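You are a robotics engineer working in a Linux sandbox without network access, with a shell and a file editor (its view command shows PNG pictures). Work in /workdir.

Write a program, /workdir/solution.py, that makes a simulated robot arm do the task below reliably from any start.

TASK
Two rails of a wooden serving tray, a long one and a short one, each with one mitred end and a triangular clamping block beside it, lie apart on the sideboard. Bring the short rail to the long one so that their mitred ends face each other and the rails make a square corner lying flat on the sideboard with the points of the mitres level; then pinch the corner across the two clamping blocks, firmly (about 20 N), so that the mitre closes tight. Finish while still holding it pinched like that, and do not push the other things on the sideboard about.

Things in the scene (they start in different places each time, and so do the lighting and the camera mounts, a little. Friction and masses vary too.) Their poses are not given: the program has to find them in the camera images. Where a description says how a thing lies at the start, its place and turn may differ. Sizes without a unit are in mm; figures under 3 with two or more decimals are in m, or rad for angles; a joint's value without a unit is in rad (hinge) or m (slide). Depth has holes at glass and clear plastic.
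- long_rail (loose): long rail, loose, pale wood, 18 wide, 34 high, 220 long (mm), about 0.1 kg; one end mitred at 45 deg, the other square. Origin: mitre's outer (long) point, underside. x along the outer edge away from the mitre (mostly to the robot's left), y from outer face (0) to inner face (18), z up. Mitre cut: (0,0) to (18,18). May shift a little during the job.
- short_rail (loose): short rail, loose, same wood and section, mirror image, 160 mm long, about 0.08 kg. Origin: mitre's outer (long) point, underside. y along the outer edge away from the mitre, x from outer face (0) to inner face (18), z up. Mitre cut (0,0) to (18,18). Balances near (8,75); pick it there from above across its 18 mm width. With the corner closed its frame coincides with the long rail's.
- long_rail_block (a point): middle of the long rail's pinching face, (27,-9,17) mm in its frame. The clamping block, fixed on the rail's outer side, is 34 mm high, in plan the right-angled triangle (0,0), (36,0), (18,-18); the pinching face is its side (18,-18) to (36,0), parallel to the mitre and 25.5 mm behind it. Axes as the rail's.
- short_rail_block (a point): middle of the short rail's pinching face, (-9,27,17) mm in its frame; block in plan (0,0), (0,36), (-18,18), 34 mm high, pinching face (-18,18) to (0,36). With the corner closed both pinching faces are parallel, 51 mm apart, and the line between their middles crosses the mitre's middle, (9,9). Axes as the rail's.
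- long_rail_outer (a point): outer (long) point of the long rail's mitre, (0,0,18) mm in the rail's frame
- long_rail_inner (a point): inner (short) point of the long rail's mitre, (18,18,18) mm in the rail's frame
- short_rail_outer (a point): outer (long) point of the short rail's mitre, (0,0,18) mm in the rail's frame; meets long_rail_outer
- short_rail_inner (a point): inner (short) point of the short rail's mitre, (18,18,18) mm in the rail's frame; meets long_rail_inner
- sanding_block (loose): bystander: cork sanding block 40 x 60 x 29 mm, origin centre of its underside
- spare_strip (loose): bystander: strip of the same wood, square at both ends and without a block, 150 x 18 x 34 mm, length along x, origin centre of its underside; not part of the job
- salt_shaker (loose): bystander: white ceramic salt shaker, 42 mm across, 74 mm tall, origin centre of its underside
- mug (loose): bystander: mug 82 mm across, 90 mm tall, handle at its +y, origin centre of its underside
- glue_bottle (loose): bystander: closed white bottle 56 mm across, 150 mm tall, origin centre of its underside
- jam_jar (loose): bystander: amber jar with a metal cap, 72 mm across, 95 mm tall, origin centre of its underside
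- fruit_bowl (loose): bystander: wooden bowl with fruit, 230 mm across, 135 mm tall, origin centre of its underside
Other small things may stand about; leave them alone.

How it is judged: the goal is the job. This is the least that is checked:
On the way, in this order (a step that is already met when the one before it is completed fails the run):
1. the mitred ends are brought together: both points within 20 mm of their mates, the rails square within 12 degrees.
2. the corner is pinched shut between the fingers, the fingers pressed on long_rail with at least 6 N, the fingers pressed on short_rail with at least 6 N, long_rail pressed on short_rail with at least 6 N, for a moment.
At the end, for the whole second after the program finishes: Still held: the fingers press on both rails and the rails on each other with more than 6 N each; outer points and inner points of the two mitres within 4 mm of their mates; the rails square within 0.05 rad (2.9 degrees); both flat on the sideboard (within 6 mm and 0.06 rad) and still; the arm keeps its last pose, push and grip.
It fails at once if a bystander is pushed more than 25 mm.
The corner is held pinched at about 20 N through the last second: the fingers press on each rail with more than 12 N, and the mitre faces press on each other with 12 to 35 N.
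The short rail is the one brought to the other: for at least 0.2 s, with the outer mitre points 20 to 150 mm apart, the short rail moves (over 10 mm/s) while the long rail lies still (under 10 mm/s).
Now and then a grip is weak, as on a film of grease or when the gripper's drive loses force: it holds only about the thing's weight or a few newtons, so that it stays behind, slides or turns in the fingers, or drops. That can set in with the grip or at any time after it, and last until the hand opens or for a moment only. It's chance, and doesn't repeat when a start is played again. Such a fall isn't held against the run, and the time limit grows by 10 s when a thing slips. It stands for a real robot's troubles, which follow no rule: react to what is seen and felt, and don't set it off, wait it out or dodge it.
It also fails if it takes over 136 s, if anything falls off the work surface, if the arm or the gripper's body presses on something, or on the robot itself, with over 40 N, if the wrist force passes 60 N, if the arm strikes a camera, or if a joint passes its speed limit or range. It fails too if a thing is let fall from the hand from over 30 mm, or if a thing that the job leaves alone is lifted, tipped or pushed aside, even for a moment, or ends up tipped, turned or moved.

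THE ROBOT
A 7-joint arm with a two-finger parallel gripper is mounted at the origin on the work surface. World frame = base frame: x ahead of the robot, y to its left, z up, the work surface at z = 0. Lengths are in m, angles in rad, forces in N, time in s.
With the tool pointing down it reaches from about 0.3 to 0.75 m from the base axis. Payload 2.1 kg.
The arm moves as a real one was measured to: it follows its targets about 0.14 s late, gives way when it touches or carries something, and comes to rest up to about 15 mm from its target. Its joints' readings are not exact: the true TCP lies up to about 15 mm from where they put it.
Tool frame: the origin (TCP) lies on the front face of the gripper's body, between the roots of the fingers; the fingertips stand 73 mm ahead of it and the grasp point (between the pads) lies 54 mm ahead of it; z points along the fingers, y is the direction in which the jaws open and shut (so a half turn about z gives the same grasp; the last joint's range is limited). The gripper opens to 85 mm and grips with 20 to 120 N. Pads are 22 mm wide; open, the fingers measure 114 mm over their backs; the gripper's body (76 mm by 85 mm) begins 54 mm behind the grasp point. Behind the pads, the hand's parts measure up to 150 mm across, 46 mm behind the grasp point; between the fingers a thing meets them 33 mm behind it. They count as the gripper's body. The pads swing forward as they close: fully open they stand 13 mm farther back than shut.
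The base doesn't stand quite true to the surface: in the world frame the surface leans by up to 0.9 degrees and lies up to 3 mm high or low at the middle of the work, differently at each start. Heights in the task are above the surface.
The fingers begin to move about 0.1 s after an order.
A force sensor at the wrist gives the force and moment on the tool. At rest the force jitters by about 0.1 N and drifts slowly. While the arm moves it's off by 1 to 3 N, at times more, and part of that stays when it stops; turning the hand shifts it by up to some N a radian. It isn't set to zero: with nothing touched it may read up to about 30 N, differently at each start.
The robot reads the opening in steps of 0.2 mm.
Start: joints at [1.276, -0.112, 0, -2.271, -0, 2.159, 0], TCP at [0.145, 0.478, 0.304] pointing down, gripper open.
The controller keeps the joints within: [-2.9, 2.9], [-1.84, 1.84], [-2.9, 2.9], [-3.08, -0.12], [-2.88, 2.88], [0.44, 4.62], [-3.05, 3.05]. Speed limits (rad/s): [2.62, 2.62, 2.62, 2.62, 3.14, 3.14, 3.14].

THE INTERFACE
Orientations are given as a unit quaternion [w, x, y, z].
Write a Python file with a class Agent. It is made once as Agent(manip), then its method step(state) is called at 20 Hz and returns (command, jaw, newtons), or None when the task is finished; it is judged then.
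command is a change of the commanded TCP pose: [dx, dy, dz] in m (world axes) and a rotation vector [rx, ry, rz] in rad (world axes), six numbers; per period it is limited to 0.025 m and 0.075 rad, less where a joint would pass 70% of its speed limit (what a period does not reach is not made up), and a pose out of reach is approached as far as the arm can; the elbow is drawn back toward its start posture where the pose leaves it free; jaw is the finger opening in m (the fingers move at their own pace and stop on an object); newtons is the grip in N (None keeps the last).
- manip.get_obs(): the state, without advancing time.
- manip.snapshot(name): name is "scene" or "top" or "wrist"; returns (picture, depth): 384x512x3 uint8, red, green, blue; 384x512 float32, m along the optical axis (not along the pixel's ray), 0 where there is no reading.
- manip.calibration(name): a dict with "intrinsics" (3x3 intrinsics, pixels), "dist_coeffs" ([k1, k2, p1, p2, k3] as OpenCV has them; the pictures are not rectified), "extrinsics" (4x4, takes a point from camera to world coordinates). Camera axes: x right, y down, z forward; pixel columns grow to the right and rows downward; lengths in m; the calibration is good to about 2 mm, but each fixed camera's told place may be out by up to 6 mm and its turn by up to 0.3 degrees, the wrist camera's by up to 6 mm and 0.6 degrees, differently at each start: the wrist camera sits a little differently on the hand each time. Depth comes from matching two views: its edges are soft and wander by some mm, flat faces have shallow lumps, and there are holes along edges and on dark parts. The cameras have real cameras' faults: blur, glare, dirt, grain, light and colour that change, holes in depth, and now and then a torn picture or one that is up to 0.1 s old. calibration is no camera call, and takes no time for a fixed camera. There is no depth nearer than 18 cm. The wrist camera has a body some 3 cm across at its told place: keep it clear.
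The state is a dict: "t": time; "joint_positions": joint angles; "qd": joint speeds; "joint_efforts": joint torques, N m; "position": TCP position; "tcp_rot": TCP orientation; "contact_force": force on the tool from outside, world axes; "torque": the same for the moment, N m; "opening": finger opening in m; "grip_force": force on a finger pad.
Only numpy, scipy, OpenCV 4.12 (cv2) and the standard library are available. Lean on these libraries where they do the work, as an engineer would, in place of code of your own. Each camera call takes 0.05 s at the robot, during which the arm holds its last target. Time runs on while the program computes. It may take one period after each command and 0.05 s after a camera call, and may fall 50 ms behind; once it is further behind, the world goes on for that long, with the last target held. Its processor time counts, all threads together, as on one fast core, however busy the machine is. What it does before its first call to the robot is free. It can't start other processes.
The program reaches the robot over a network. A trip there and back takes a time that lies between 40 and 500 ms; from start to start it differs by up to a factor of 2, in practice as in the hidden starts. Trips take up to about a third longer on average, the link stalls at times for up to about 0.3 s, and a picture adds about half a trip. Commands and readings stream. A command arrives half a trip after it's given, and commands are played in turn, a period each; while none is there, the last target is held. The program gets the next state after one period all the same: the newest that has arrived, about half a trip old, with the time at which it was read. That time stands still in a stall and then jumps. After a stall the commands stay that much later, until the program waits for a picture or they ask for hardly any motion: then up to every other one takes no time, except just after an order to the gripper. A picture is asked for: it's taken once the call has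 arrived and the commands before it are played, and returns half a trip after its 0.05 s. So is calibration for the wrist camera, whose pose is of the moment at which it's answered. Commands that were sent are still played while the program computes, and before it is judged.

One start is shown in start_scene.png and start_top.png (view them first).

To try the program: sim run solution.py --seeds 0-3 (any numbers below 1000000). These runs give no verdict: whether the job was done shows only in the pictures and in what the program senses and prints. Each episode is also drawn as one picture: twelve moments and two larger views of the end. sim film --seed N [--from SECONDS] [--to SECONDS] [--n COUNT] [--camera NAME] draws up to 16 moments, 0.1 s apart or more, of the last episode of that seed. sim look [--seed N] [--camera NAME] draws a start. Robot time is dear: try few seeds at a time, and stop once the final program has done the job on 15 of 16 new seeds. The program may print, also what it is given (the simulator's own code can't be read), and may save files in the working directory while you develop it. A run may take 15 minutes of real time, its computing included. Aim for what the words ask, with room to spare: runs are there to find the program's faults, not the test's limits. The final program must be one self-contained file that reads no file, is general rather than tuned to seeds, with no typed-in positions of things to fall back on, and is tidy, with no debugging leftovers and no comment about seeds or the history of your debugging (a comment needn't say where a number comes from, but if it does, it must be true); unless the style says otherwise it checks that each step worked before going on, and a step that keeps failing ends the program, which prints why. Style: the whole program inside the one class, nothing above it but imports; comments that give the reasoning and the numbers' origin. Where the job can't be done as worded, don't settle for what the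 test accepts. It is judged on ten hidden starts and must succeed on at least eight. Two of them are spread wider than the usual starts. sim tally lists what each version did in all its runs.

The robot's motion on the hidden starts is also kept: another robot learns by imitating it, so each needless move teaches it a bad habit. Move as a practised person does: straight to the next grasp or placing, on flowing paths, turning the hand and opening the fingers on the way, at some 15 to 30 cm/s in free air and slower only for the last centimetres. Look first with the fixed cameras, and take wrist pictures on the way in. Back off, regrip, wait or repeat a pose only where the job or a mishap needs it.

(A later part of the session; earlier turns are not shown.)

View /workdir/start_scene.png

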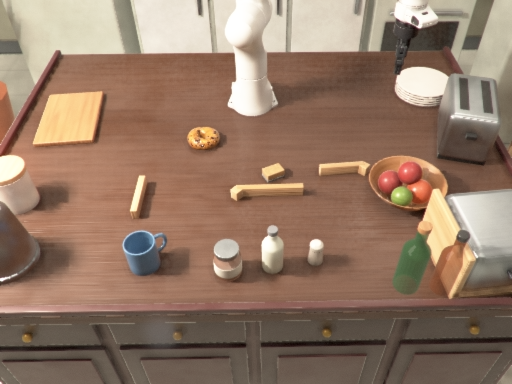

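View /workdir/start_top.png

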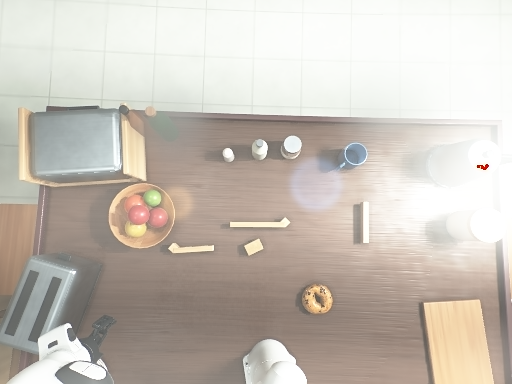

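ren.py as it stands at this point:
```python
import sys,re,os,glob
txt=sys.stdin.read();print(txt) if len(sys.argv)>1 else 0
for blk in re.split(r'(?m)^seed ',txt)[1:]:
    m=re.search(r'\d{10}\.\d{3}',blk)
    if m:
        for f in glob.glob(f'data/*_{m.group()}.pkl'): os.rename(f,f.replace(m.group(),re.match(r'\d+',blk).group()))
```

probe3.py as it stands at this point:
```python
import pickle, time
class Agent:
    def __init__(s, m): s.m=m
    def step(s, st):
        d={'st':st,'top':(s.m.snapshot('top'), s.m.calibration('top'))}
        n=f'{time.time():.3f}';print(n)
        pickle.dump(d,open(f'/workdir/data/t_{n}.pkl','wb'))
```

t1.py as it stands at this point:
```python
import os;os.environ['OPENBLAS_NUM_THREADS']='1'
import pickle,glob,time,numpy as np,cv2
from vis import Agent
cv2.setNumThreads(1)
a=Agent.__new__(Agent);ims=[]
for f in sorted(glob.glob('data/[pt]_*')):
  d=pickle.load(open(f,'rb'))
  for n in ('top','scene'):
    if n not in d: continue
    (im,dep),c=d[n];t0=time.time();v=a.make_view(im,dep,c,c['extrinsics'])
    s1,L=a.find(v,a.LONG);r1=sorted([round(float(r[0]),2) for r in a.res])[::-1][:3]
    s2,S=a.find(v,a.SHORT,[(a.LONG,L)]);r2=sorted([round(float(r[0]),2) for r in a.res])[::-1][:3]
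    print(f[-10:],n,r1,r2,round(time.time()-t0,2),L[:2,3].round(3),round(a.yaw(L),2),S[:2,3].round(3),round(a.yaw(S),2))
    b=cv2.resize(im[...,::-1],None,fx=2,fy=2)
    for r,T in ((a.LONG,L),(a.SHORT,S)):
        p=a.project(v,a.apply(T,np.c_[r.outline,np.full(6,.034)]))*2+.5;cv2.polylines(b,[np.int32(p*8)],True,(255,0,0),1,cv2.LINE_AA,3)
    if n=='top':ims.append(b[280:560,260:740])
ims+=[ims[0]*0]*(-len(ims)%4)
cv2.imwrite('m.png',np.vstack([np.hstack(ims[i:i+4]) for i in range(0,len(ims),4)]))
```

```bash
cd /workdir; cat > solution.py <<'E'
from collections import deque
from types import SimpleNamespace

import cv2
import numpy as np
from scipy.optimize import least_squares
from scipy.spatial.transform import Rotation


class Agent:
    """Carries the short rail to the long one, sets it down mitre to mitre and pinches the corner.

    The top camera finds the rails and maps what stands about. It and the arm disagree by up to 25 mm, so
    each fine move is aimed from a wrist picture taken on the way in, where those errors cancel.

    Poses are 4x4 matrices in the world as the joint readings tell it. Paths are made of 'stations':
    (x, y, z of the shut fingertips, yaw, tilt about x, tilt about y, jaw order).
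    """

    # The rails as the task gives them. Outlines run counter-clockwise; 'mitre' numbers the mitred side.
    HEIGHT = 0.034
    LONG = SimpleNamespace(name="long rail", length=0.22, heading=0.0, centre=np.array([0.11, 0.009, 0]), mitre=5,
                           outline=1e-3 * np.array([[0, 0], [18, -18], [36, 0], [220, 0], [220, 18], [18, 18]]))
    SHORT = SimpleNamespace(name="short rail", length=0.16, heading=np.pi / 2, centre=np.array([0.009, 0.08, 0]), mitre=0,
                            outline=1e-3 * np.array([[0, 0], [18, 18], [18, 160], [0, 160], [0, 36], [-18, 18]]))
    BALANCE = 0.075                                     # along the short rail
    MITRE = np.array([0.009, 0.009, 0.018])             # middle of either mitre
    ALONG = np.array([1, 1, 0]) / np.sqrt(2)            # along the mitre, toward the inner point
    APART = np.array([-1, 1, 0]) / np.sqrt(2)           # square to it, from the long rail to the short
    RAIL_WIDTH, CORNER_WIDTH = 0.018, 0.051

    # The hand.
    TIP = 0.073                 # shut fingertips ahead of the TCP
    TIP_HEIGHT = 0.010          # pads take 24 mm of a rail, and a 6 mm camera error still spares the sideboard
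    CARRY_GRIP, PINCH_GRIP = 40.0, 20.0
    CARRY_HEIGHT = 0.06         # clears the 34 mm rails; the long rail's far half then shows beside the fingers

    # The arm is a Franka: modified Denavit-Hartenberg rows (a, d, sine of alpha), checked against the readings.
    LINKS = ((0, 0.333, 0), (0, 0, -1), (0, 0.316, 1), (0.0825, 0, 1), (-0.0825, 0.384, -1), (0, 0, 1), (0.088, 0, 1))
    FLANGE, TOOL = 0.107, 0.2078
    # It acts as joint springs plus a spring at the flange, pulling against dry friction in each joint. These
    # springs reproduce its logged torques; friction and elbow pull were fitted to logged moves (to 0.3 mm).
    JOINT_SPRING = np.diag([40.0, 30, 50, 25, 35, 25, 10])
    FLANGE_SPRING = np.diag([400.0, 400, 400, 15, 15, 15])
    FRICTION = np.array([0.81, 1.39, 0.45, 0.93, 0.87, 0.40, 0.39])
    FRICTION_BIAS = np.array([-0.42, -1.19, -0.22, 0.39, 0.13, -0.02, 0.04])
    ELBOW_PULL = 0.035 * np.array([0, 1, 1, 1, 1, 1, 0])

    PERIOD = 0.05
    FAST, NEAR, SLOW = 0.26, 0.14, 0.04     # m/s: in free air, going down or up, over the last centimetre
    TURN = 1.3                              # rad/s, under the 1.5 that a command may ask for
    TRIES = 5

    class Mishap(Exception):
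        """A step did not work."""

    def __init__(self, manip):
        self.manip = manip
        self.job = self.run()
        self.states = deque(maxlen=12)
        self.grip = self.CARRY_GRIP
        self.holding = False

    def step(self, state):
        self.states.append(state)
        return next(self.job, None)

    # ------------------------------------------------------------------ the job

    def run(self):
        try:
            self.survey()
        except self.Mishap as why:
            print(f"Stopped: {why}.")
            return
        placed = lost = False
        for _ in range(self.TRIES):
            try:
                if lost:
                    self.find_short_again()
                if not placed:
                    lost = True
                    yield from self.pick()
                    yield from self.carry()
                    yield from self.set_down()
                    placed, lost = True, False
                placed = yield from self.inspect_corner()
                if placed:
                    yield from self.pinch()
                    return
            except self.Mishap as why:
                print(f"{self.states[-1]['t']:.1f} s: {why}.")
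                yield from self.let_go()
        print(f"Stopped: the corner is not pinched after {self.TRIES} tries.")

    def survey(self):
        """Before moving: learn the link's delay and the wrist camera's place, find the rails, map the rest."""
        state = self.states[-1]
        self.home = self.joints = np.array(state["joint_positions"])
        self.ordered = self.tcp()
        self.here = self.station(self.ordered, state["opening"])
        self.velocity = np.zeros(6)
        self.sliding = -self.FRICTION_BIAS / self.FRICTION      # the springs are slack at the start
        self.trim = np.zeros(7)
        self.lens = self.manip.calibration("wrist")
        # That call took one trip; the arm follows 0.14 s late and needs as long again to come to rest.
        self.delay = np.clip(self.manip.get_obs()["t"] - state["t"] + 0.3, 0.45, 0.9)
        self.mount = np.linalg.inv(self.ordered) @ self.lens["extrinsics"]
        self.correct_mount()
        for name in ("top", "top", "scene"):
            view = self.fixed_view(name)
            self.long = self.find(view, self.LONG)
            self.short = None if self.long is None else self.find(view, self.SHORT, self.long)
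            if self.short is not None:
                self.table = view.table
                self.map_obstacles(view)
                return
        raise self.Mishap("the fixed cameras do not show both rails")

    def pick(self):
        """Grasp the short rail where it balances, with the wrist camera over its square end."""
        grasp = self.plan_grasp()
        # The picture is taken 9 cm up the line of approach, or higher if that keeps the hand 25 mm from things.
        ways = [self.path(*self.up_to(0.07), (self.backed(grasp, height), self.FAST))
                for height in (0.09, 0.12, 0.15, 0.18)]
        yield from self.follow(self.clearest(ways, 0.025))
        self.short, = yield from self.look((self.SHORT, self.short, 0.03))
        self.register(self.short, self.mapped_short)
        grasp = self.plan_grasp()
        yield from self.follow(self.path((self.backed(grasp, 0.06), self.NEAR), (self.backed(grasp, 0.012), self.NEAR),
                                         (grasp, self.SLOW)), guarded=True)
        yield from self.close(self.CARRY_GRIP, self.RAIL_WIDTH)
        # The pads centre the rail and turn it parallel to them; it keeps its place along them and its pitch.
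        rail = np.linalg.inv(self.tcp()) @ self.short
        top = np.array([0.009, self.BALANCE, self.HEIGHT])
        pitch = self.pose(rotvec=(0, np.arcsin(rail[2, 1]), 0))
        square = np.linalg.inv(self.pointing_down(-np.pi / 2))
        self.in_hand = self.pose(self.apply(rail, top) * [1, 0, 1]) @ pitch @ square @ self.pose(-top)
        self.holding = True

    def carry(self):
        """Bring the rail over its place, 14 mm short of the mitre, and see it and the long rail in one picture."""
        over = self.docked(0.014, self.CARRY_HEIGHT)
        ways = []
        for height in self.CARRY_HEIGHT + np.arange(0, 0.13, 0.02):
            for lift in (0.6 * height, height):
                up = self.backed(self.here, lift)
                high = self.docked(0.014, height)
                out = up + 0.15 * (high - up)
                out[2] = high[2]
                late = high - 0.2 * (high - up)
                late[2] = high[2]
                ways.append(self.path((up, self.NEAR), (out, self.FAST), (late, self.FAST), (over, self.FAST)))
        yield from self.follow(self.clearest(ways, 0.02))
        self.long, = yield from self.look((self.LONG, self.long, 0.025))
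        self.register(self.long, self.mapped_long)

    def set_down(self):
        """Lower the rail while closing the gap, and let go once it stands on the sideboard, level with its mate."""
        depth = -0.002      # the arm is soft: aiming this far under the surface presses with about 1.5 N
        gap = 0.0005
        before = self.force()
        yield from self.follow(self.path((self.docked(0.010, 0.03), self.NEAR), (self.docked(0.004, 0.009), 0.08),
                                         (self.docked(gap, 0.003), 0.025), (self.docked(gap, depth), 0.02)), guarded=True)
        for _ in range(4):
            yield from self.come_to_rest()
            rail = self.tcp() @ self.in_hand
            miss = self.apply(np.linalg.inv(self.long) @ rail, self.MITRE) - self.MITRE - gap * self.APART
            print(f"DBG setdown {miss @ self.ALONG * 1e3:.1f} {miss @ self.APART * 1e3:.1f} z {miss[2] * 1e3:.1f} F {(self.force() - before).round(1)}")
            if miss[2] < depth + 0.001 and (self.force() - before)[2] < 1.0:
                depth -= 0.003
                yield from self.follow(self.path((self.docked(gap, depth), self.SLOW), blend=0.3))
            elif abs(miss @ self.ALONG) > 0.0012 or miss @ self.APART > 0.002:
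                yield from self.nudge(self.long[:3, :3] @ (-miss * [1, 1, 0]))
            else:
                break
        self.short = self.laid_on(self.table, self.tcp() @ self.in_hand)
        self.holding = False
        self.here[6] = 0.04
        yield from self.hold(0.25)

    def inspect_corner(self):
        """Move over the corner and measure it. True if the pinch will do the rest."""
        # 6 cm up, the sideboard is just far enough from the camera to give depth.
        over = self.backed(self.plan_pinch(), 0.05)
        yield from self.follow(self.path(*self.up_to(0.05), (over, self.FAST)))
        self.long, self.short = yield from self.look((self.LONG, self.long, 0.01), (self.SHORT, self.short, 0.01),
                                                     joined=True)
        step, gap, angle = self.corner()
        print(f"Set down: step {step * 1e3:.1f} mm, gap {gap * 1e3:.1f} mm, {np.degrees(angle):.1f} degrees off square.")
        # The pinch closes a gap and squares the flat faces, but friction keeps a step along the mitre as it is.
        return abs(step) < 0.0022 and gap < 0.005 and abs(angle) < 0.07

    def pinch(self):
        """Close on the two blocks, and check by width, force and sight that the mitre is shut."""
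        goal = self.plan_pinch()
        yield from self.follow(self.path((self.backed(goal, 0.04), self.NEAR), (self.backed(goal, 0.012), self.NEAR),
                                         (goal, self.SLOW)), guarded=True)
        # Off centre, the first finger to touch would shove the whole corner.
        for _ in range(3):
            yield from self.come_to_rest()
            miss = self.station(self.tcp(), 0)[:3] - goal[:3]
            print(f"DBG pinch miss {(miss * 1e3).round(1)}")
            if np.hypot(*miss[:2]) < 0.0015:
                break
            yield from self.nudge(-miss)
        yield from self.close(self.PINCH_GRIP, self.CORNER_WIDTH)
        self.long, self.short = yield from self.look((self.LONG, self.long, 0.004), (self.SHORT, self.short, 0.004),
                                                     joined=True)
        step, gap, angle = self.corner()
        state = self.states[-1]
        report = (f"step {step * 1e3:.1f} mm, gap {gap * 1e3:.1f} mm, {np.degrees(angle):.1f} degrees off square, "
                  f"{state['opening'] * 1e3:.1f} mm across, {state['grip_force']:.1f} N")
        if abs(step) > 0.003 or gap > 0.0015 or abs(angle) > 0.035 or state["grip_force"] < 0.75 * self.PINCH_GRIP:
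            raise self.Mishap(f"the pinch is not good: {report}")
        print(f"Pinched: {report}.")

    def close(self, newtons, width):
        """Shut the fingers and check that they hold something of this width with this force."""
        self.open_width, self.here[6], self.grip = self.here[6], 0.0, newtons
        yield from self.hold(self.delay)
        for _ in range(int(1.5 / self.PERIOD)):
            yield from self.hold(self.PERIOD)
            last = list(self.states)[-3:]
            if all(abs(s["opening"] - width) < 0.0025 and s["grip_force"] > 0.75 * newtons for s in last):
                return
        raise self.Mishap(f"the fingers stopped at {last[-1]['opening'] * 1e3:.1f} mm with "
                          f"{last[-1]['grip_force']:.1f} N, not at {width * 1e3:.0f} mm with {newtons:.0f} N")

    def let_go(self):
        """After a mishap: stop, put down what is still held, and open the fingers."""
        held, self.holding = self.holding and self.states[-1]["opening"] > 0.014, False
        for share in (0.8, 0.6, 0.4, 0.2):
            yield self.drive(self.here + np.r_[share * self.velocity, 0])
        if held:
            yield from self.come_to_rest()
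            before = self.force()
            while (self.force() - before)[2] < 2.5 and self.tip_height(self.here) > 0.004:
                yield self.drive(self.here - [0, 0, 0.03 * self.PERIOD, 0, 0, 0, 0])
        if self.here[6] == 0:
            self.here[6] = self.open_width
            yield from self.hold(0.3)
        yield from self.follow(self.path(*self.up_to(0.06)))

    def find_short_again(self):
        """The rail is not where it was meant to be; whichever camera the arm does not block will show it."""
        for name in ("wrist", "scene", "top"):
            view = self.wrist_view() if name == "wrist" else self.fixed_view(name)
            found = None if view.table is None else self.find(view, self.SHORT, self.long)
            if found is not None:
                self.short = self.laid_on(self.table, found)
                self.mapped_short = self.pose(-self.map_shift) @ self.short
                return
        raise self.Mishap("no camera shows the short rail standing on the sideboard")

    def corner(self):
        """How the mitres meet: step along them, gap between them, and the angle off square."""
        short = np.linalg.inv(self.long) @ self.short
        miss = self.apply(short, self.MITRE) - self.MITRE
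        return miss @ self.ALONG, miss @ self.APART, self.yaw(short)

    # ------------------------------------------------------------------ where the hand goes

    def plan_grasp(self):
        """Straight down at the balance point if there is room. The knuckles stand 50 mm out to each side, so
        beside the bowl the hand leans away about the rail's axis; the rail rolls into the pads as they shut.
        The lean stays under the 0.49 rad at which the 18 x 34 section would topple."""
        options = []
        for lean in (0, 0.1, -0.1, 0.2, -0.2, 0.3, -0.3, 0.38, -0.38):
            for slide, opening in ((0, 0.042), (0, 0.034), (-0.012, 0.034), (0.012, 0.034)):
                # The lean pivots in the middle of the pads' hold, and lifts the tips to spare the lower finger.
                pivot = self.short @ self.pose((0.009, self.BALANCE + slide, 0.024), (0, lean, 0))
                reach = 0.024 - self.TIP_HEIGHT - 0.012 * abs(lean)
                hand = pivot @ self.pose((0, 0, self.TIP - reach)) @ self.pointing_down(-np.pi / 2)
                grasp = self.station(hand, opening + 0.01 * abs(lean))
                room = self.clearance([self.backed(grasp, d) for d in (0, 0.02, 0.04)]).min()
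                options.append((min(room, 0.012) - 0.02 * abs(lean) - 0.15 * abs(slide) + 0.1 * opening, room, grasp))
            if options[0][1] >= 0.012:
                break
        _, room, grasp = max(options, key=lambda option: option[0])
        print(f"DBG grasp room {room * 1e3:.1f} (straight {options[0][1] * 1e3:.1f}) {grasp.round(3)}")
        # The last joint turns 3.05 rad either way. In the few degrees it cannot reach, the pads turn the rail.
        turns = [grasp + [0, 0, 0, turn, 0, 0, 0] for turn in (0, -2 * np.pi, 2 * np.pi)]
        wrist, grasp = min(((self.wrist_angle(g), g) for g in turns), key=lambda option: abs(option[0]))
        grasp[3] += wrist - np.clip(wrist, -2.97, 2.97)
        return grasp

    def docked(self, gap, height):
        """The station at which the held rail is square to the long one, this far from its mitre and this high."""
        rail = self.long @ self.pose(gap * self.APART + [0, 0, height])
        return self.station(rail @ np.linalg.inv(self.in_hand), 0.0)

    def plan_pinch(self):
        """Pads across the two blocks, camera on the inner side. The 22 mm pads have only 1.7 mm to spare on the
        25.5 mm faces before they meet the rails, so they go 3.5 mm toward the outer point. Beside something
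        tall the hand opens less, or leans about the line of the pinch, which keeps the pads flat on the faces."""
        short = np.linalg.inv(self.long) @ self.short
        middle = (np.array([0.027, -0.009, 0]) + self.apply(short, [-0.009, 0.027, 0])) / 2 - 0.0035 * self.ALONG
        pivot = self.long @ self.pose((*middle[:2], 0.022)) @ self.pointing_down(self.yaw(short) / 2 - 0.75 * np.pi)
        ahead = self.fingertip(self.CORNER_WIDTH) - (0.022 - self.TIP_HEIGHT)
        options = []
        for lean in (0, 0.2, -0.2, 0.4, -0.4):
            for opening in (0.072, 0.064):
                goal = self.station(pivot @ self.pose(rotvec=(0, lean, 0)) @ self.pose((0, 0, -ahead)), opening)
                room = self.clearance([self.backed(goal, d) for d in (0, 0.025, 0.05)], self.HEIGHT + 0.01).min()
                options.append((min(room, 0.012) - 0.01 * abs(lean) + 0.1 * opening, room, goal))
        _, room, goal = max(options, key=lambda option: option[0])
        print(f"DBG pinch room {room * 1e3:.1f} {goal.round(3)}")
        return goal

    def up_to(self, height):
        """The leg, if one is needed, that draws the fingertips back to this height."""
        rise = height - self.tip_height(self.here)
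        return [(self.backed(self.here, rise), self.NEAR)] if rise > 0.005 else []

    def backed(self, station, distance):
        """The station drawn back along the fingers."""
        return station - np.r_[distance * self.hand(station)[:3, 2], 0, 0, 0, 0]

    def tip_height(self, station):
        return self.apply(np.linalg.inv(self.table), station[:3])[2]

    def station(self, hand, jaw):
        axis = np.cross([0, 0, -1], hand[:3, 2])
        tilt = axis / np.sinc(np.arcsin(np.linalg.norm(axis)) / np.pi)
        return np.r_[self.apply(hand, [0, 0, self.TIP]), self.yaw(self.pose(rotvec=-tilt) @ hand), tilt[:2], jaw]

    def hand(self, station):
        return self.pose(station[:3], (*station[4:6], 0)) @ self.pointing_down(station[3]) @ self.pose((0, 0, -self.TIP))

    # ------------------------------------------------------------------ keeping clear of things

    def fingertip(self, opening):
        """The pads swing on 57.5 mm links, which puts them the task's 13 mm farther back when fully open."""
        return self.TIP - 0.0575 + np.sqrt(0.0575 ** 2 - (opening / 2 - 0.0055) ** 2)

    def hand_parts(self, opening):
        """Corners of the hand's convex parts in the tool frame: the task's sizes, and for the links
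        between them the outlines in the wrist pictures."""
        half, tip = opening / 2, self.fingertip(opening)
        finger = [(0.011, [(half, tip), (half + 0.008, tip), (half + 0.015, tip - 0.038), (half, tip - 0.038)]),
                  (0.018, [(half + 0.001, tip - 0.044), (half + 0.014, tip - 0.044), (0.02, -0.03), (0.007, -0.03)]),
                  (0.014, [(half + 0.01, tip - 0.036), (half + 0.033, tip - 0.046), (0.069, -0.025), (0.02, -0.035)])]
        parts = [np.array([(x, side * y, z) for x in (-depth, depth) for y, z in outline])
                 for depth, outline in finger for side in (-1, 1)]
        body = [(side * x, y, z) for side in (-1, 1) for x, z in ((0.015, 0), (0.035, -0.03)) for y in (-0.042, 0.042)]
        return parts + [np.array(body)]

    def map_obstacles(self, view):
        """For every centimetre of height, how far each spot is from anything that high. The map starts 0.2 m
        ahead of the base and ends 0.24 m up, which leaves out the robot in its start pose."""
        self.cell, self.map_corner, self.map_shift = 0.003, np.array([0.2, -0.7]), np.zeros(3)
        self.mapped_long, self.mapped_short = self.long, self.short
        standing = (view.height > 0.015) & (view.height < 0.24)
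        points, heights = view.cloud[standing], view.height[standing]
        low, high = self.SHORT.outline.min(0) - 0.014, self.SHORT.outline.max(0) + 0.014
        local = self.apply(np.linalg.inv(self.short), points)[:, :2]
        other = ~(np.all((local > low) & (local < high), axis=1) & (heights < self.HEIGHT + 0.01))
        cells = np.round((points[:, :2] - self.map_corner) / self.cell).astype(int)
        top = np.zeros((470, 250))
        other &= np.all((cells >= 0) & (cells < top.shape[::-1]), axis=1)
        np.maximum.at(top, (cells[other, 1], cells[other, 0]), heights[other])
        self.levels = np.arange(0.02, 0.245, 0.01)
        self.distances = np.dstack([self.cell * cv2.distanceTransform(np.uint8(top < level - 0.005), cv2.DIST_L2, 5)
                                    for level in self.levels])

    def register(self, seen, mapped):
        """Shift the map to agree with the arm where a rail has just been seen from the wrist."""
        self.map_shift = (self.apply(seen, self.MITRE) - self.apply(mapped, self.MITRE)) * [1, 1, 0]

    def clearance(self, stations, above=0.0):
        """For each station, how near the hand, its camera and a held rail come to anything higher than 'above'."""
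        parts = self.hand_parts(self.RAIL_WIDTH if self.holding else stations[-1][6])
        parts.append(self.mount[:3, 3] + 0.02 * np.r_[np.eye(3), -np.eye(3)])
        if self.holding:
            parts.append(self.apply(self.in_hand, np.c_[self.SHORT.outline, np.zeros(6)]))
        body = np.vstack([part + share * (np.roll(part, 1, 0) - part) for part in parts for share in np.arange(0, 1, 0.2)])
        points = np.array([self.apply(self.hand(s), body) for s in stations])
        heights = self.apply(np.linalg.inv(self.table), points)[..., 2:]
        cells = np.round(((points - self.map_shift)[..., :2] - self.map_corner) / self.cell).astype(int)
        cells = np.clip(cells, 0, np.array(self.distances.shape[1::-1]) - 1)
        distances = np.hypot(self.distances[cells[..., 1], cells[..., 0]], np.maximum(heights - self.levels, 0))
        return distances[..., self.levels > above].min((1, 2))

    def clearest(self, ways, margin):
        """The first way that keeps the margin (or the room it starts with, if that is less), else the best."""
        shortfalls = []
        for way in ways:
            room = self.clearance(way[::2])
            # The room asked for grows from what there is at the start to the margin as the hand moves off.
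            gone = np.linalg.norm(way[::2, :3] - way[0, :3], axis=1)
            shortfalls.append((np.minimum(room[0] - 0.003 + 0.15 * gone, margin) - room).max())
            if shortfalls[-1] <= 0:
                break
        print(f"DBG way {np.argmin(shortfalls)} {(np.array(shortfalls) * 1e3).round(1)}")
        return ways[np.argmin(shortfalls)]

    # ------------------------------------------------------------------ moving

    def path(self, *legs, blend=0.6):
        """Stations a period apart along legs of (end, speed). Smoothing over 'blend' seconds rounds the
        corners and eases the start and the stop, so that the legs flow into each other."""
        knots = np.array([self.here] + [end for end, _ in legs])
        moves = np.diff(knots, axis=0)
        times = np.r_[0, np.cumsum([max(np.linalg.norm(move[:3]) / speed, np.linalg.norm(move[3:6]) / self.TURN, 1e-3)
                                    for move, (_, speed) in zip(moves, legs)])]
        window = np.hanning(int(round(blend / self.PERIOD)) + 2)[1:-1]
        ticks = np.arange(1 - len(window), np.ceil(times[-1] / self.PERIOD) + len(window)) * self.PERIOD
        smooth = [np.convolve(np.interp(ticks, times, column), window / window.sum(), "valid") for column in knots.T[:6]]
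        # A leg's jaw order is given as the hand enters that leg.
        leg = np.searchsorted(times, np.arange(len(smooth[0])) * self.PERIOD - blend / 2, "right")
        return np.column_stack(smooth + [knots[np.clip(leg, min(1, len(legs)), len(legs)), 6]])

    def follow(self, way, guarded=False):
        """Play a path. A guarded one stops at 10 N, well over the 3 N that the sensor shows from motion alone."""
        before = self.force()
        for station in way:
            self.check_hold()
            if guarded and np.linalg.norm(self.force() - before) > 10:
                raise self.Mishap("the hand met something on its way down")
            yield self.drive(station)

    def check_hold(self):
        if self.holding and self.states[-1]["opening"] < self.RAIL_WIDTH - 0.004:
            raise self.Mishap("the short rail slipped out of the fingers")

    def hold(self, seconds):
        yield from self.follow([self.here] * int(round(seconds / self.PERIOD)))

    def come_to_rest(self):
        """Wait until the readings have caught up with the orders and show under 2 mm/s."""
        yield from self.hold(self.delay - 0.15)
        for _ in range(int(1.0 / self.PERIOD)):
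            old, new = self.states[-4], self.states[-1]
            if np.linalg.norm(new["position"] - old["position"]) < 0.002 * (new["t"] - old["t"]):
                return
            yield from self.hold(self.PERIOD)

    def nudge(self, shift):
        """Make up a small miss. A joint that is already pulled the right way needs more pull; one that is not
        is stuck inside its dead band, and only needs the friction term turned round."""
        _, jacobian = self.kinematics(self.joints, self.TOOL + self.TIP)
        needed = np.linalg.pinv(jacobian) @ np.r_[shift, 0, 0, 0]
        extra = needed * (self.sliding * np.sign(needed) > 0.5)
        turn = np.where(abs(needed) > 5e-4, np.sign(needed) - self.sliding, 0)
        for _ in range(5):
            self.trim, self.sliding = self.trim + extra / 5, self.sliding + turn / 5
            yield from self.hold(self.PERIOD)

    def drive(self, station):
        """One period's command. Friction would leave the hand 3 to 8 mm behind its target, so the order leads
        the station by the spring stretch that just overcomes each joint's friction in its direction of travel."""
        self.velocity, self.here = (station - self.here)[:6], np.array(station)
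        hand = self.hand(station)
        joints = self.solve_joints(self.joints, hand, 2)
        # The direction turns round within 0.2 s, once a joint has gone back by 0.4 mrad.
        self.sliding = np.clip(self.sliding + np.clip((joints - self.joints) / 2e-4, -0.5, 0.5), -1, 1)
        self.joints = joints
        self.trim *= np.exp(-np.linalg.norm(self.velocity[:3]) / 0.03)      # a nudge holds only near its place
        _, at_flange = self.kinematics(joints, self.FLANGE)
        _, at_tcp = self.kinematics(joints, self.TOOL)
        torque = self.FRICTION_BIAS + self.FRICTION * self.sliding + 0.8 * self.holding * at_tcp[2]     # rail: 0.8 N
        stretch = np.linalg.solve(self.JOINT_SPRING + at_flange.T @ self.FLANGE_SPRING @ at_flange, torque)
        command = self.twist(self.ordered, self.displaced(hand, at_tcp @ (stretch + self.trim)))
        # What passes the controller's limits would be lost, so it is kept for the next period.
        command /= max(1, np.linalg.norm(command[:3]) / 0.024, np.linalg.norm(command[3:]) / 0.074)
        self.ordered = self.displaced(self.ordered, command)
        return command, float(station[6]), self.grip

    def kinematics(self, joints, ahead):
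        """Pose and Jacobian of the point this far along the last joint's axis."""
        T, frames = np.eye(4), []
        for (a, d, sa), angle in zip(self.LINKS, joints):
            ca, c, s = 1 - abs(sa), np.cos(angle), np.sin(angle)
            T = T @ [[c, -s, 0, a], [s * ca, c * ca, -sa, -sa * d], [s * sa, c * sa, ca, ca * d], [0, 0, 0, 1]]
            frames.append(T)
        axes, origins = np.array(frames)[:, :3, 2], np.array(frames)[:, :3, 3]
        T = T @ self.pose((0, 0, ahead))
        return T, np.vstack([np.cross(axes, T[:3, 3] - origins).T, axes.T])

    def solve_joints(self, joints, hand, rounds):
        """The joints for a nearby pose as the controller finds them: least change, and one period's elbow pull."""
        for i in range(rounds):
            T, jacobian = self.kinematics(joints, self.TOOL)
            pull = self.ELBOW_PULL * (self.home - joints) * (i == 0)
            joints = joints + pull + np.linalg.pinv(jacobian) @ (self.twist(T, hand) - jacobian @ pull)
        return joints

    def wrist_angle(self, goal):
        """The last joint's angle after going to this station."""
        joints = self.joints
        for station in np.linspace(self.here, goal, 16)[1:]:
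            joints = self.solve_joints(joints, self.hand(station), 1)
        return self.solve_joints(joints, self.hand(goal), 2)[6]

    def tcp(self):
        state = self.states[-1]
        return self.pose(state["position"], Rotation.from_quat(state["tcp_rot"], scalar_first=True).as_rotvec())

    def force(self):
        return np.mean([state["contact_force"] for state in list(self.states)[-3:]], axis=0)

    # ------------------------------------------------------------------ seeing

    def correct_mount(self):
        """The wrist camera sits up to 6 mm from its told place. The fingers are too near to give depth, and
        the corner of their hole is the left pad's tip: move the camera so that the tip is seen where it is."""
        opening = self.states[-1]["opening"]
        tip = self.apply(np.linalg.inv(self.mount), [-0.011, opening / 2, self.fingertip(opening)])
        K = self.lens["intrinsics"]
        told = (K @ tip)[:2] / tip[2]
        col, row = np.round(told).astype(int)
        for _ in range(3):
            hole = cv2.medianBlur(np.uint8(self.manip.snapshot("wrist")[1] == 0), 3)
            top = row + 15 - np.median(hole[row - 15:row + 16, col - 35:col - 15].sum(0)) + 0.5
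            edge = col - 15 + np.median(hole[int(top) + 2:int(top) + 9, col - 15:col + 16].sum(1)) - 0.5
            shift = (np.array([edge, top]) - told) / np.diag(K)[:2] * tip[2]
            if np.all(abs(shift) < 0.01):
                ray, shift = tip / np.linalg.norm(tip), np.r_[shift, 0]
                self.mount = self.mount @ self.pose(ray * (ray @ shift) - shift)
                print(f"DBG mount {(shift * 1e3).round(1)} delay {self.delay:.2f}")
                return
        raise self.Mishap("the wrist camera does not show the fingers where they should be")

    def fixed_view(self, name):
        # From afar the rails are often overexposed and lose their colour, so brightness alone is used.
        lens = self.manip.calibration(name)
        return self.make_view(*self.manip.snapshot(name), lens, lens["extrinsics"], yellow=0.0)

    def wrist_view(self, yellow=1.0):
        picture, depth = self.manip.snapshot("wrist")
        self.states.append(self.manip.get_obs())
        view = self.make_view(picture, depth, self.lens, self.tcp() @ self.mount, yellow)
        for part in self.hand_parts(self.states[-1]["opening"]):
            hull = cv2.convexHull(np.int32(np.round(self.project(view, self.apply(self.tcp(), part)))))
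            cv2.fillConvexPoly(view.hidden, hull, 1)
            cv2.polylines(view.hidden, [hull], True, 1, 7)
        return view

    def look(self, *wanted, joined=False):
        """Measure each (rail, expected pose, how far off it may be) from the wrist, and the held rail too.
        A picture that does not fit may be torn or glaring: another is taken and searched more widely."""
        yield from self.hold(0.25)      # the arm is 0.14 s late, and a picture may be 0.1 s old
        for yellow, wider in ((1.0, 0.0), (1.0, 0.01), (0.0, 0.02)):
            view = self.wrist_view(yellow)
            self.check_hold()
            if view.table is not None:
                self.table = view.table
            found = []
            for rail, expected, reach in wanted:
                T = self.search(view, rail, self.laid_on(self.table, expected), reach + wider, 0.05 + 5 * wider, joined)
                found.append((rail, *self.fit(view, rail, T, joined=joined)))
            if self.holding:
                found.append((self.SHORT, *self.fit_held(view)))
            print(f"DBG look t={self.states[-1]['t']:.1f} {[sides.round(2) for _, _, sides in found]}")
            # Three sides, two along the rail and one across it, are the least that fix a pose.
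            missing = [rail.name for rail, _, sides in found if (sides > 0.6).sum() < 3 or sides.mean() < 0.75]
            if not missing:
                if self.holding:
                    self.in_hand = np.linalg.inv(self.tcp()) @ found.pop()[1]
                return [T for _, T, _ in found]
        raise self.Mishap(f"the wrist camera does not show the {missing[0]} where it should be")

    def fit_held(self, view):
        """The held rail's pose. Its height and pitch show only faintly, in its width, so they are taken from
        the grasp unless the picture clearly says that it has slid or turned."""
        expected = self.search(view, self.SHORT, self.tcp() @ self.in_hand, 0.012, 0.0)
        free, sides = self.fit(view, self.SHORT, expected, lift=0.01, pitch=0.15)
        change = np.linalg.inv(expected) @ free
        sunk = self.apply(change, [0.009, self.BALANCE, self.HEIGHT])[2] - self.HEIGHT
        print(f"DBG held sunk {sunk * 1e3:.1f} pitch {change[2, 1]:.3f} shift {(self.apply(np.linalg.inv(self.tcp() @ self.in_hand) @ free, self.MITRE) - self.MITRE).round(4)} yaw {self.yaw(change):.4f}")
        if abs(sunk) > 0.003 or abs(change[2, 1]) > 0.03:
            return free, sides
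        return self.fit(view, self.SHORT, expected)

    def make_view(self, picture, depth, lens, camera, yellow):
        """A picture reduced to paleness, with its depth as points and as heights over the sideboard. Counting
        yellowness as pale tells the wood from the white glare on the sideboard."""
        green, blue = np.float32(picture[..., 1]), np.float32(picture[..., 2])
        view = SimpleNamespace(pale=cv2.GaussianBlur(green + yellow * (green - blue), (0, 0), 0.7), camera=camera,
                               K=lens["intrinsics"], k1=lens["dist_coeffs"][0], table=None,
                               hidden=np.zeros(depth.shape, np.uint8))
        rays = cv2.initInverseRectificationMap(view.K, lens["dist_coeffs"], np.eye(3), np.eye(3), depth.shape[::-1],
                                               cv2.CV_32FC2)[0]
        view.cloud = self.apply(camera, np.dstack([rays * depth[..., None], depth]))
        view.cloud[depth == 0] = np.nan
        # The sideboard is the plane through most of the points near z = 0 within reach of the arm.
        points = view.cloud[::4, ::4].reshape(-1, 3)
        points = points[(abs(points[:, 2]) < 0.04) & (np.linalg.norm(points[:, :2], axis=1) < 0.85)]
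        if len(points) > 2000:
            A = np.c_[points[:, :2], np.ones(len(points))]
            plane = np.array([0, 0, np.median(points[:, 2])])
            for band in (0.012, 0.008, 0.005, 0.004):
                near = abs(A @ plane - points[:, 2]) < band
                plane = np.linalg.lstsq(A[near], points[near, 2], rcond=None)[0]
            view.table = self.pose((0, 0, plane[2]), (plane[1], -plane[0], 0))
            view.height = np.float32(view.cloud[..., 2] - view.cloud[..., :2] @ plane[:2] - plane[2])
        return view

    def find(self, view, rail, long=None):
        """Find a rail anywhere in a view, or None. Depth shows bars of its height and length; the picture's
        edges tell which of them has the mitre and the block, and at which end."""
        cell, corner = 0.004, np.array([0.1, -0.65])
        grid = np.stack(np.meshgrid(np.arange(190), np.arange(325)), -1) * cell + corner
        pixels = self.project(view, self.apply(view.table, np.dstack([grid, np.full(grid.shape[:2], self.HEIGHT)])))
        height = self.sample(view.height, pixels, np.nan, cv2.INTER_NEAREST)
        top = np.float32(np.nan_to_num(np.interp(height, [0.008, 0.026, 0.044, 0.056], [0, 1, 1, 0]), nan=0.3))
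        if long is not None:
            outline = self.apply(np.linalg.inv(view.table) @ long, np.c_[self.LONG.outline, np.zeros(6)])[:, :2]
            cv2.fillPoly(top, [np.int32(np.round((outline - corner) / cell))], 0)
        angles = np.radians(np.arange(0, 180, 5))
        x, y = np.meshgrid(*[np.arange(-32, 33) * cell] * 2)
        scores = []
        for a in angles:
            beyond = np.maximum(abs(x * np.cos(a) + y * np.sin(a)) - rail.length / 2,
                                abs(y * np.cos(a) - x * np.sin(a)) - self.RAIL_WIDTH / 2)
            bar, ring = beyond < 0, abs(beyond - 0.012) < 0.006
            scores.append(cv2.filter2D(top, -1, np.float32(bar / bar.sum() - ring / ring.sum())))
        best, which = np.max(scores, 0), np.argmax(scores, 0)
        # On recorded pictures the right bar scored 1.2 to 1.45, and wrong ones mostly under 1.15.
        results = [(1.15, None)]
        for _ in range(3):
            _, bar_score, _, (col, row) = cv2.minMaxLoc(best)
            if bar_score < 0.4:
                break
            cv2.circle(best, (col, row), 15, 0, -1)
            for flip in (0, np.pi):
                heading = angles[which[row, col]] + flip - rail.heading
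                T = view.table @ self.pose((*grid[row, col], 0), (0, 0, heading)) @ self.pose(-rail.centre)
                T, sides = self.fit(view, rail, self.search(view, rail, T, 0.014, 0.05))
                results.append((sides.sum() / max(len(sides), 5) + 0.5 * bar_score, T))
        print(f"DBG find {rail.name} {np.round(sorted([r[0] for r in results[1:]])[::-1], 2)}")
        return max(results, key=lambda result: result[0])[1]

    def search(self, view, rail, T, reach, turn, joined=False):
        """Slide and turn the rail in its plane to where its edges best lie on the picture's."""
        e = self.edges(view, rail, T, 0.012, joined)
        if len(e.points) < 8:
            return T
        smooth = cv2.GaussianBlur(view.pale, (0, 0), 0.9)
        slope = np.dstack([cv2.Sobel(smooth, -1, 1, 0), cv2.Sobel(smooth, -1, 0, 1)]) / 8
        slope[view.hidden > 0] = 0
        # Steps of 2 pixels or 2 mm, whichever is less, cannot jump over a blurred edge.
        pixel = np.linalg.norm(self.apply(T, rail.centre) - view.camera[:3, 3]) / view.K[0, 0]
        grid = np.linspace(-reach, reach, 2 * int(np.ceil(reach / min(2 * pixel, 0.002))) + 1)
        shifts = np.stack(np.meshgrid(grid, grid, 0), -1).reshape(-1, 1, 3)
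        turns = [self.pose(rail.centre, (0, 0, a)) @ self.pose(-rail.centre)
                 for a in np.linspace(-turn, turn, 2 * int(np.ceil(turn / 0.025)) + 1)]
        drops = np.array([-(self.sample(slope, self.project(view, self.apply(T, self.apply(R, e.points) + shifts)))
                            * e.normal).sum(-1) for R in turns])
        scores = np.tanh(drops / (np.percentile(abs(drops), 95) + 0.5)) @ e.trust
        i, j = np.unravel_index(scores.argmax(), scores.shape)
        return T @ self.pose(shifts[j, 0]) @ turns[i]

    def fit(self, view, rail, T, lift=1e-5, pitch=1e-5, joined=False):
        """Refine a pose on edges found to a fraction of a pixel. 'lift' and 'pitch' say how far height and turn
        about x may differ from T's. Returns the pose and, for each side in sight, the share of it that fits."""
        pivot = rail.centre + [0, 0, self.HEIGHT]
        # Unknowns: shift, turn, and the pixels by which blur makes pale wood look larger.
        x, spread = np.zeros(7), np.array([0.01, 0.01, lift, pitch, 1e-5, 0.1, 0.3])

        def moved(x):
            return T @ self.pose(pivot + x[:3], x[3:6]) @ self.pose(-pivot)

        def misses(x):
            return ((found - self.project(view, self.apply(moved(x), e.points))) * e.normal).sum(1) - x[6]

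        def residuals(x):
            m = misses(x) / 0.7     # Cauchy loss on the edges only, not on the priors
            return np.r_[np.sign(m) * np.sqrt(np.log1p(m * m)) * strength * e.trust, x / spread]

        for window in (4, 2.5, 2):
            e = self.edges(view, rail, moved(x), 0.004, joined)
            if len(e.points) < 15:
                return T, np.zeros(1)
            found, strength = self.trace(view, e, window)
            x = least_squares(residuals, x, x_scale=spread, method="lm", max_nfev=50, xtol=1e-3, ftol=1e-3).x
        good = (abs(misses(x)) < 1.0) * np.clip(2 * strength, 0, 1)
        sides = [side for side in np.unique(e.side) if (e.side == side).sum() >= 3]
        return moved(x), np.array([max(good[e.line == line].mean() for line in np.unique(e.line[e.side == side]))
                                   for side in sides])

    def trace(self, view, e, window):
        """The steepest drop in paleness within 'window' pixels across each edge point, and its strength, 0 to 1."""
        offsets = np.arange(-window - 1, window + 1.01, 0.25)
        across = e.pixels[:, None] + offsets[:, None] * e.normal[:, None]
        profile = sum(self.sample(view.pale, across + k * e.tangent[:, None]) for k in (-1.5, 0, 1.5)) / 3
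        drop, offsets = profile[:, :-4] - profile[:, 4:], offsets[2:-2]
        # A side face may be lighter or darker than what borders it.
        for line in np.unique(e.line[e.side_face]):
            mean = drop[e.line == line].mean(0)
            drop[e.line == line] *= -1 if -mean.min() > 1.5 * mean.max() else 1
        k = np.clip((drop * np.exp(-(offsets / (2 * window)) ** 2)).argmax(1), 2, len(offsets) - 3)
        before, peak, after = (drop[np.arange(len(k)), k + d] for d in (-2, 0, 2))
        vertex = np.clip(0.25 * (after - before) / np.maximum(2 * peak - before - after, 1e-3), -0.5, 0.5)
        # The floor of 12 grey levels a pixel keeps the sideboard's grain from passing for a rail.
        strength = np.clip(peak / max(0.6 * np.percentile(peak, 75), 12), 0, 1)
        return e.pixels + (offsets[k] + vertex)[:, None] * e.normal, strength

    def edges(self, view, rail, T, spacing, joined):
        """Points on those edges of the rail at T that the camera sees, with their directions in the picture."""
        eye = self.apply(np.linalg.inv(T), view.camera[:3, 3])
        rows = []
        for side, (a, b) in enumerate(zip(rail.outline, np.roll(rail.outline, -1, 0))):
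            if joined and side == rail.mitre:
                continue
            length = np.linalg.norm(b - a)
            along = (b - a) / length
            out = np.array([along[1], -along[0]])
            # The side face's width in pixels. Where it shows there are two edges; under 3 they blur into one.
            width = out @ (eye[:2] - a) * self.HEIGHT * view.K[0, 0] / (eye[2] * np.linalg.norm(eye - [*(a + b) / 2, 0]))
            lines = ([(self.HEIGHT, 1.0)] if width < 0.5 else [(0.6 * self.HEIGHT, 0.4)] if width < 3
                     else [(self.HEIGHT, 0.8), (0, 0.6)])
            rows += [[*(a + s * along), z, *along, 0, *out, 0, trust, width >= 3, side, 2 * side + (z == 0)]
                     for z, trust in lines for s in np.linspace(0.003, length - 0.003, max(5, int(length / spacing)))]
        rows = np.array(rows)
        pixels, ahead, beside = (self.project(view, self.apply(T, rows[:, :3] + 1e-3 * d))
                                 for d in (0, rows[:, 3:6], rows[:, 6:9]))
        tangent = (ahead - pixels) / np.linalg.norm(ahead - pixels, axis=1, keepdims=True)
        normal = tangent[:, ::-1] * [1, -1]
        normal *= np.sign(((beside - pixels) * normal).sum(1, keepdims=True))
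        seen = self.sample(view.hidden, pixels[None], 1, cv2.INTER_NEAREST)[0] == 0
        seen &= np.all((pixels > 5) & (pixels < np.array(view.pale.shape[::-1]) - 6), axis=1)
        rows = rows[seen]
        return SimpleNamespace(points=rows[:, :3], trust=rows[:, 9], side_face=rows[:, 10] > 0, side=rows[:, 11],
                               line=rows[:, 12], pixels=pixels[seen], normal=normal[seen], tangent=tangent[seen])

    @staticmethod
    def project(view, points):
        """Pixels of world points. The cameras' only distortion term is k1."""
        p = (points - view.camera[:3, 3]) @ view.camera[:3, :3]
        n = p[..., :2] / np.maximum(p[..., 2:], 0.01)
        return n * (1 + view.k1 * (n * n).sum(-1, keepdims=True)) * np.diag(view.K)[:2] + view.K[:2, 2]

    @staticmethod
    def sample(image, pixels, outside=0, mode=cv2.INTER_LINEAR):
        return cv2.remap(image, np.float32(pixels), None, mode, borderValue=outside)

    # ------------------------------------------------------------------ rigid bodies

    @staticmethod
    def pose(position=(0, 0, 0), rotvec=(0, 0, 0)):
        T = np.eye(4)
        T[:3, :3], T[:3, 3] = cv2.Rodrigues(np.array(rotvec, float))[0], position
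        return T

    @staticmethod
    def apply(T, points):
        return np.asarray(points) @ T[:3, :3].T + T[:3, 3]

    @staticmethod
    def yaw(T):
        return np.arctan2(T[1, 0], T[0, 0])

    @staticmethod
    def twist(start, end):
        return np.r_[end[:3, 3] - start[:3, 3], Rotation.from_matrix(end[:3, :3] @ start[:3, :3].T).as_rotvec()]

    def displaced(self, T, twist):
        return self.pose(T[:3, 3] + twist[:3], twist[3:]) @ self.pose(-T[:3, 3]) @ T

    def pointing_down(self, yaw):
        return self.pose(rotvec=(0, 0, yaw)) @ np.diag([1.0, -1, -1, 1])

    def laid_on(self, table, T):
        """The pose with T's place and heading that lies flat on the sideboard."""
        local = np.linalg.inv(table) @ T
        return table @ self.pose((*local[:2, 3], 0), (0, 0, self.yaw(local)))
E
cat > devtail.py <<'E'


import pickle, time
Base = Agent
class Agent(Base):
    def __init__(s, m):
        super().__init__(m); s.log=[]; s.pics=[]; s.fits=[]; s.id=f'{time.time():.3f}'; print(s.id)
    def step(s, st):
        try: r=super().step(st)
        except Exception:
            import traceback; traceback.print_exc(); print(traceback.format_exc()); r=None
        if r is None: pickle.dump((s.log,s.pics,s.fits),open(f'/workdir/data/r_{s.id}.pkl','wb'))
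        else: s.log.append((st,s.here.copy(),s.ordered.copy(),s.sliding.copy(),s.holding))
        return r
    def make_view(s, picture, depth, lens, camera, yellow):
        v=super().make_view(picture, depth, lens, camera, yellow)
        s.pics.append((picture,depth,lens,camera,yellow,v.hidden,s.states[-1],len(s.log))); return v
    def fit(s, view, rail, T, **k):
        r=super().fit(view,rail,T,**k); s.fits.append((len(s.pics)-1,rail.name,T,k,r)); return r
E
cat > go.sh <<'E'
cat solution.py devtail.py > dev.py; sim run dev.py --seeds $1 | python3 ren.py 1
E
cat > t3.py <<'E'
import os;os.environ['OPENBLAS_NUM_THREADS']='1'
import pickle,glob,time,numpy as np,cv2
from solution import Agent
np.set_printoptions(suppress=True,linewidth=170)
W=pickle.load(open(sorted(glob.glob('data/p_*'))[0],'rb'));ims=[]
for f in sorted(glob.glob('data/[pt]_*')):
    d=pickle.load(open(f,'rb'));print(f)
    class M:
        def get_obs(s):return d['st']
        def snapshot(s,n):return d.get(n,W[n])[0]
        def calibration(s,n):return d.get(n,W[n])[1]
    a=Agent(M());t=time.time();r=a.step(d['st']);print(round(time.time()-t,2))
    ims.append(np.uint8(255*(a.levels*(a.distances==0)).max(2)/.15).clip(0,255)[100:420])
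t=time.time();[a.step(d['st']) for i in range(20)];print((time.time()-t)/20)
cv2.imwrite('m.png',np.vstack([np.hstack(ims[i:i+7]) for i in (0,7,14)]))
E
python3 t3.py | grep -v find
```

View /workdir/m.png

```text
data/p_1799214284.980.pkl
DBG mount [-0.3  2.   0. ] delay 0.45
DBG grasp room 45.7 (straight 45.7) [ 0.53   0.344  0.015  2.61   0.    -0.015  0.042]
DBG way 0 [-42.7]
0.86
data/p_1799214285.147.pkl
DBG mount [1.9 4.2 0. ] delay 0.45
DBG grasp room 3.0 (straight 0.0) [ 0.466  0.35   0.018 -2.905  0.107  0.02   0.043]
DBG way 3 [5.8 5.8 5.7 5.7]
0.9
data/p_1799214285.488.pkl
DBG mount [-3.3  3.5  0. ] delay 0.45
DBG grasp room 13.4 (straight 0.0) [ 0.519  0.337  0.018 -2.678  0.272  0.149  0.037]
DBG way 2 [ 2.5  0.9 -1.8]
0.88
data/p_1799214286.587.pkl
DBG mount [2. 5. 0.] delay 0.45
DBG grasp room 49.1 (straight 49.1) [ 0.564  0.161  0.013 -2.648  0.01   0.001  0.042]
DBG way 0 [-70.1]
0.82
data/p_1799214289.835.pkl
DBG mount [ 1.9 -4.   0. ] delay 0.45
DBG grasp room 46.1 (straight 46.1) [ 0.335  0.341  0.01  -1.186  0.013  0.002  0.042]
DBG way 3 [15.5 10.5  4.1  3.2]
0.81
data/p_1799214290.190.pkl
DBG mount [ 1.2 -1.8  0. ] delay 0.45
DBG grasp room 77.4 (straight 77.4) [ 0.464  0.292  0.011 -1.528 -0.001  0.01   0.042]
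DBG way 3 [14.6 14.3 14.1 14. ]
0.82
data/p_1799214290.751.pkl
DBG mount [1.2 3.5 0. ] delay 0.45
DBG grasp room 25.3 (straight 25.3) [ 0.571  0.312  0.016 -1.87  -0.     0.01   0.042]
DBG way 3 [9.5 9.3 9.2 9.1]
0.8
data/p_1799214292.509.pkl
DBG mount [-1.8  2.   0. ] delay 0.45
DBG grasp room 38.3 (straight 38.3) [ 0.594  0.229  0.013  2.312  0.011 -0.01   0.042]
DBG way 0 [-2.1]
0.71
data/t_11.pkl
DBG mount [-0.3  2.   0. ] delay 0.45
DBG grasp room 12.0 (straight 0.0) [ 0.366  0.394  0.01   1.206 -0.113 -0.282  0.045]
DBG way 0 [-34.2]
0.79
data/t_13.pkl
DBG mount [-0.3  2.   0. ] delay 0.45
DBG grasp room 12.0 (straight 0.0) [ 0.394  0.409  0.02   1.315 -0.089 -0.365  0.038]
DBG way 3 [15.4 14.8 10.9  9.7]
0.93
data/t_15.pkl
DBG mount [-0.3  2.   0. ] delay 0.45
DBG grasp room 10.3 (straight 0.0) [ 0.473  0.331  0.017 -2.982  0.388  0.061  0.038]
DBG way 3 [7.5 6.4 4.2 1.2]
0.8
data/t_16.pkl
DBG mount [-0.3  2.   0. ] delay 0.45
DBG grasp room 83.7 (straight 83.7) [ 0.579  0.208  0.012 -2.808 -0.01   0.003  0.042]
DBG way 0 [-78.]
0.77
data/t_18.pkl
DBG mount [-0.3  2.   0. ] delay 0.45
DBG grasp room 58.2 (straight 58.2) [ 0.441  0.133  0.003 -0.842  0.006 -0.012  0.042]
DBG way 0 [-75.2]
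0.73
data/t_20.pkl
DBG mount [-0.3  2.   0. ] delay 0.45
DBG grasp room 107.0 (straight 107.0) [ 0.494  0.227  0.017 -0.693 -0.014 -0.007  0.042]
DBG way 1 [11.   6.4  6.4  6.4]
0.72
data/t_24.pkl
DBG mount [-0.3  2.   0. ] delay 0.45
DBG grasp room 36.2 (straight 36.2) [ 0.511  0.193  0.007 -3.074  0.014 -0.007  0.042]
DBG way 0 [-48.]
0.72
data/t_27.pkl
DBG mount [-0.3  2.   0. ] delay 0.45
DBG grasp room 36.2 (straight 36.2) [ 0.549  0.352  0.013 -1.652  0.003 -0.009  0.042]
DBG way 3 [12.1 11.8 11.2 10.1]
0.71
data/t_28.pkl
DBG mount [-0.3  2.   0. ] delay 0.45
DBG grasp room 25.5 (straight 25.5) [ 0.532  0.239  0.014 -1.249  0.003 -0.008  0.042]
DBG way 3 [7.  6.8 6.7 6.7]
0.71
data/t_29.pkl
DBG mount [-0.3  2.   0. ] delay 0.45
DBG grasp room 105.3 (straight 105.3) [ 0.391  0.109  0.008  1.291 -0.015  0.002  0.042]
DBG way 0 [-106.5]
0.71
data/t_31.pkl
DBG mount [-0.3  1.9  0. ] delay 0.45
DBG grasp room 73.4 (straight 73.4) [ 0.439  0.188  0.012 -0.366  0.007 -0.018  0.042]
DBG way 3 [15.8 12.8 11.3  8.2]
0.81
data/t_32.pkl
DBG mount [-0.3  2.   0. ] delay 0.45
DBG grasp room 8.4 (straight 0.0) [ 0.629  0.221  0.017 -1.651  0.003 -0.006  0.034]
DBG way 3 [10.9 10.8 10.7  7. ]
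0.8
data/t_36.pkl
DBG mount [-0.3  2.   0. ] delay 0.45
DBG grasp room 20.1 (straight 20.1) [ 0.588  0.2    0.013  1.104 -0.002  0.013  0.042]
DBG way 0 [-31.7]
0.7
data/t_39.pkl
DBG mount [-0.3  2.   0. ] delay 0.45
DBG grasp room 23.0 (straight 23.0) [ 0.535  0.209  0.012  2.461  0.007 -0.011  0.042]
DBG way 0 [-32.4]
0.74
0.0009742498397827149
```

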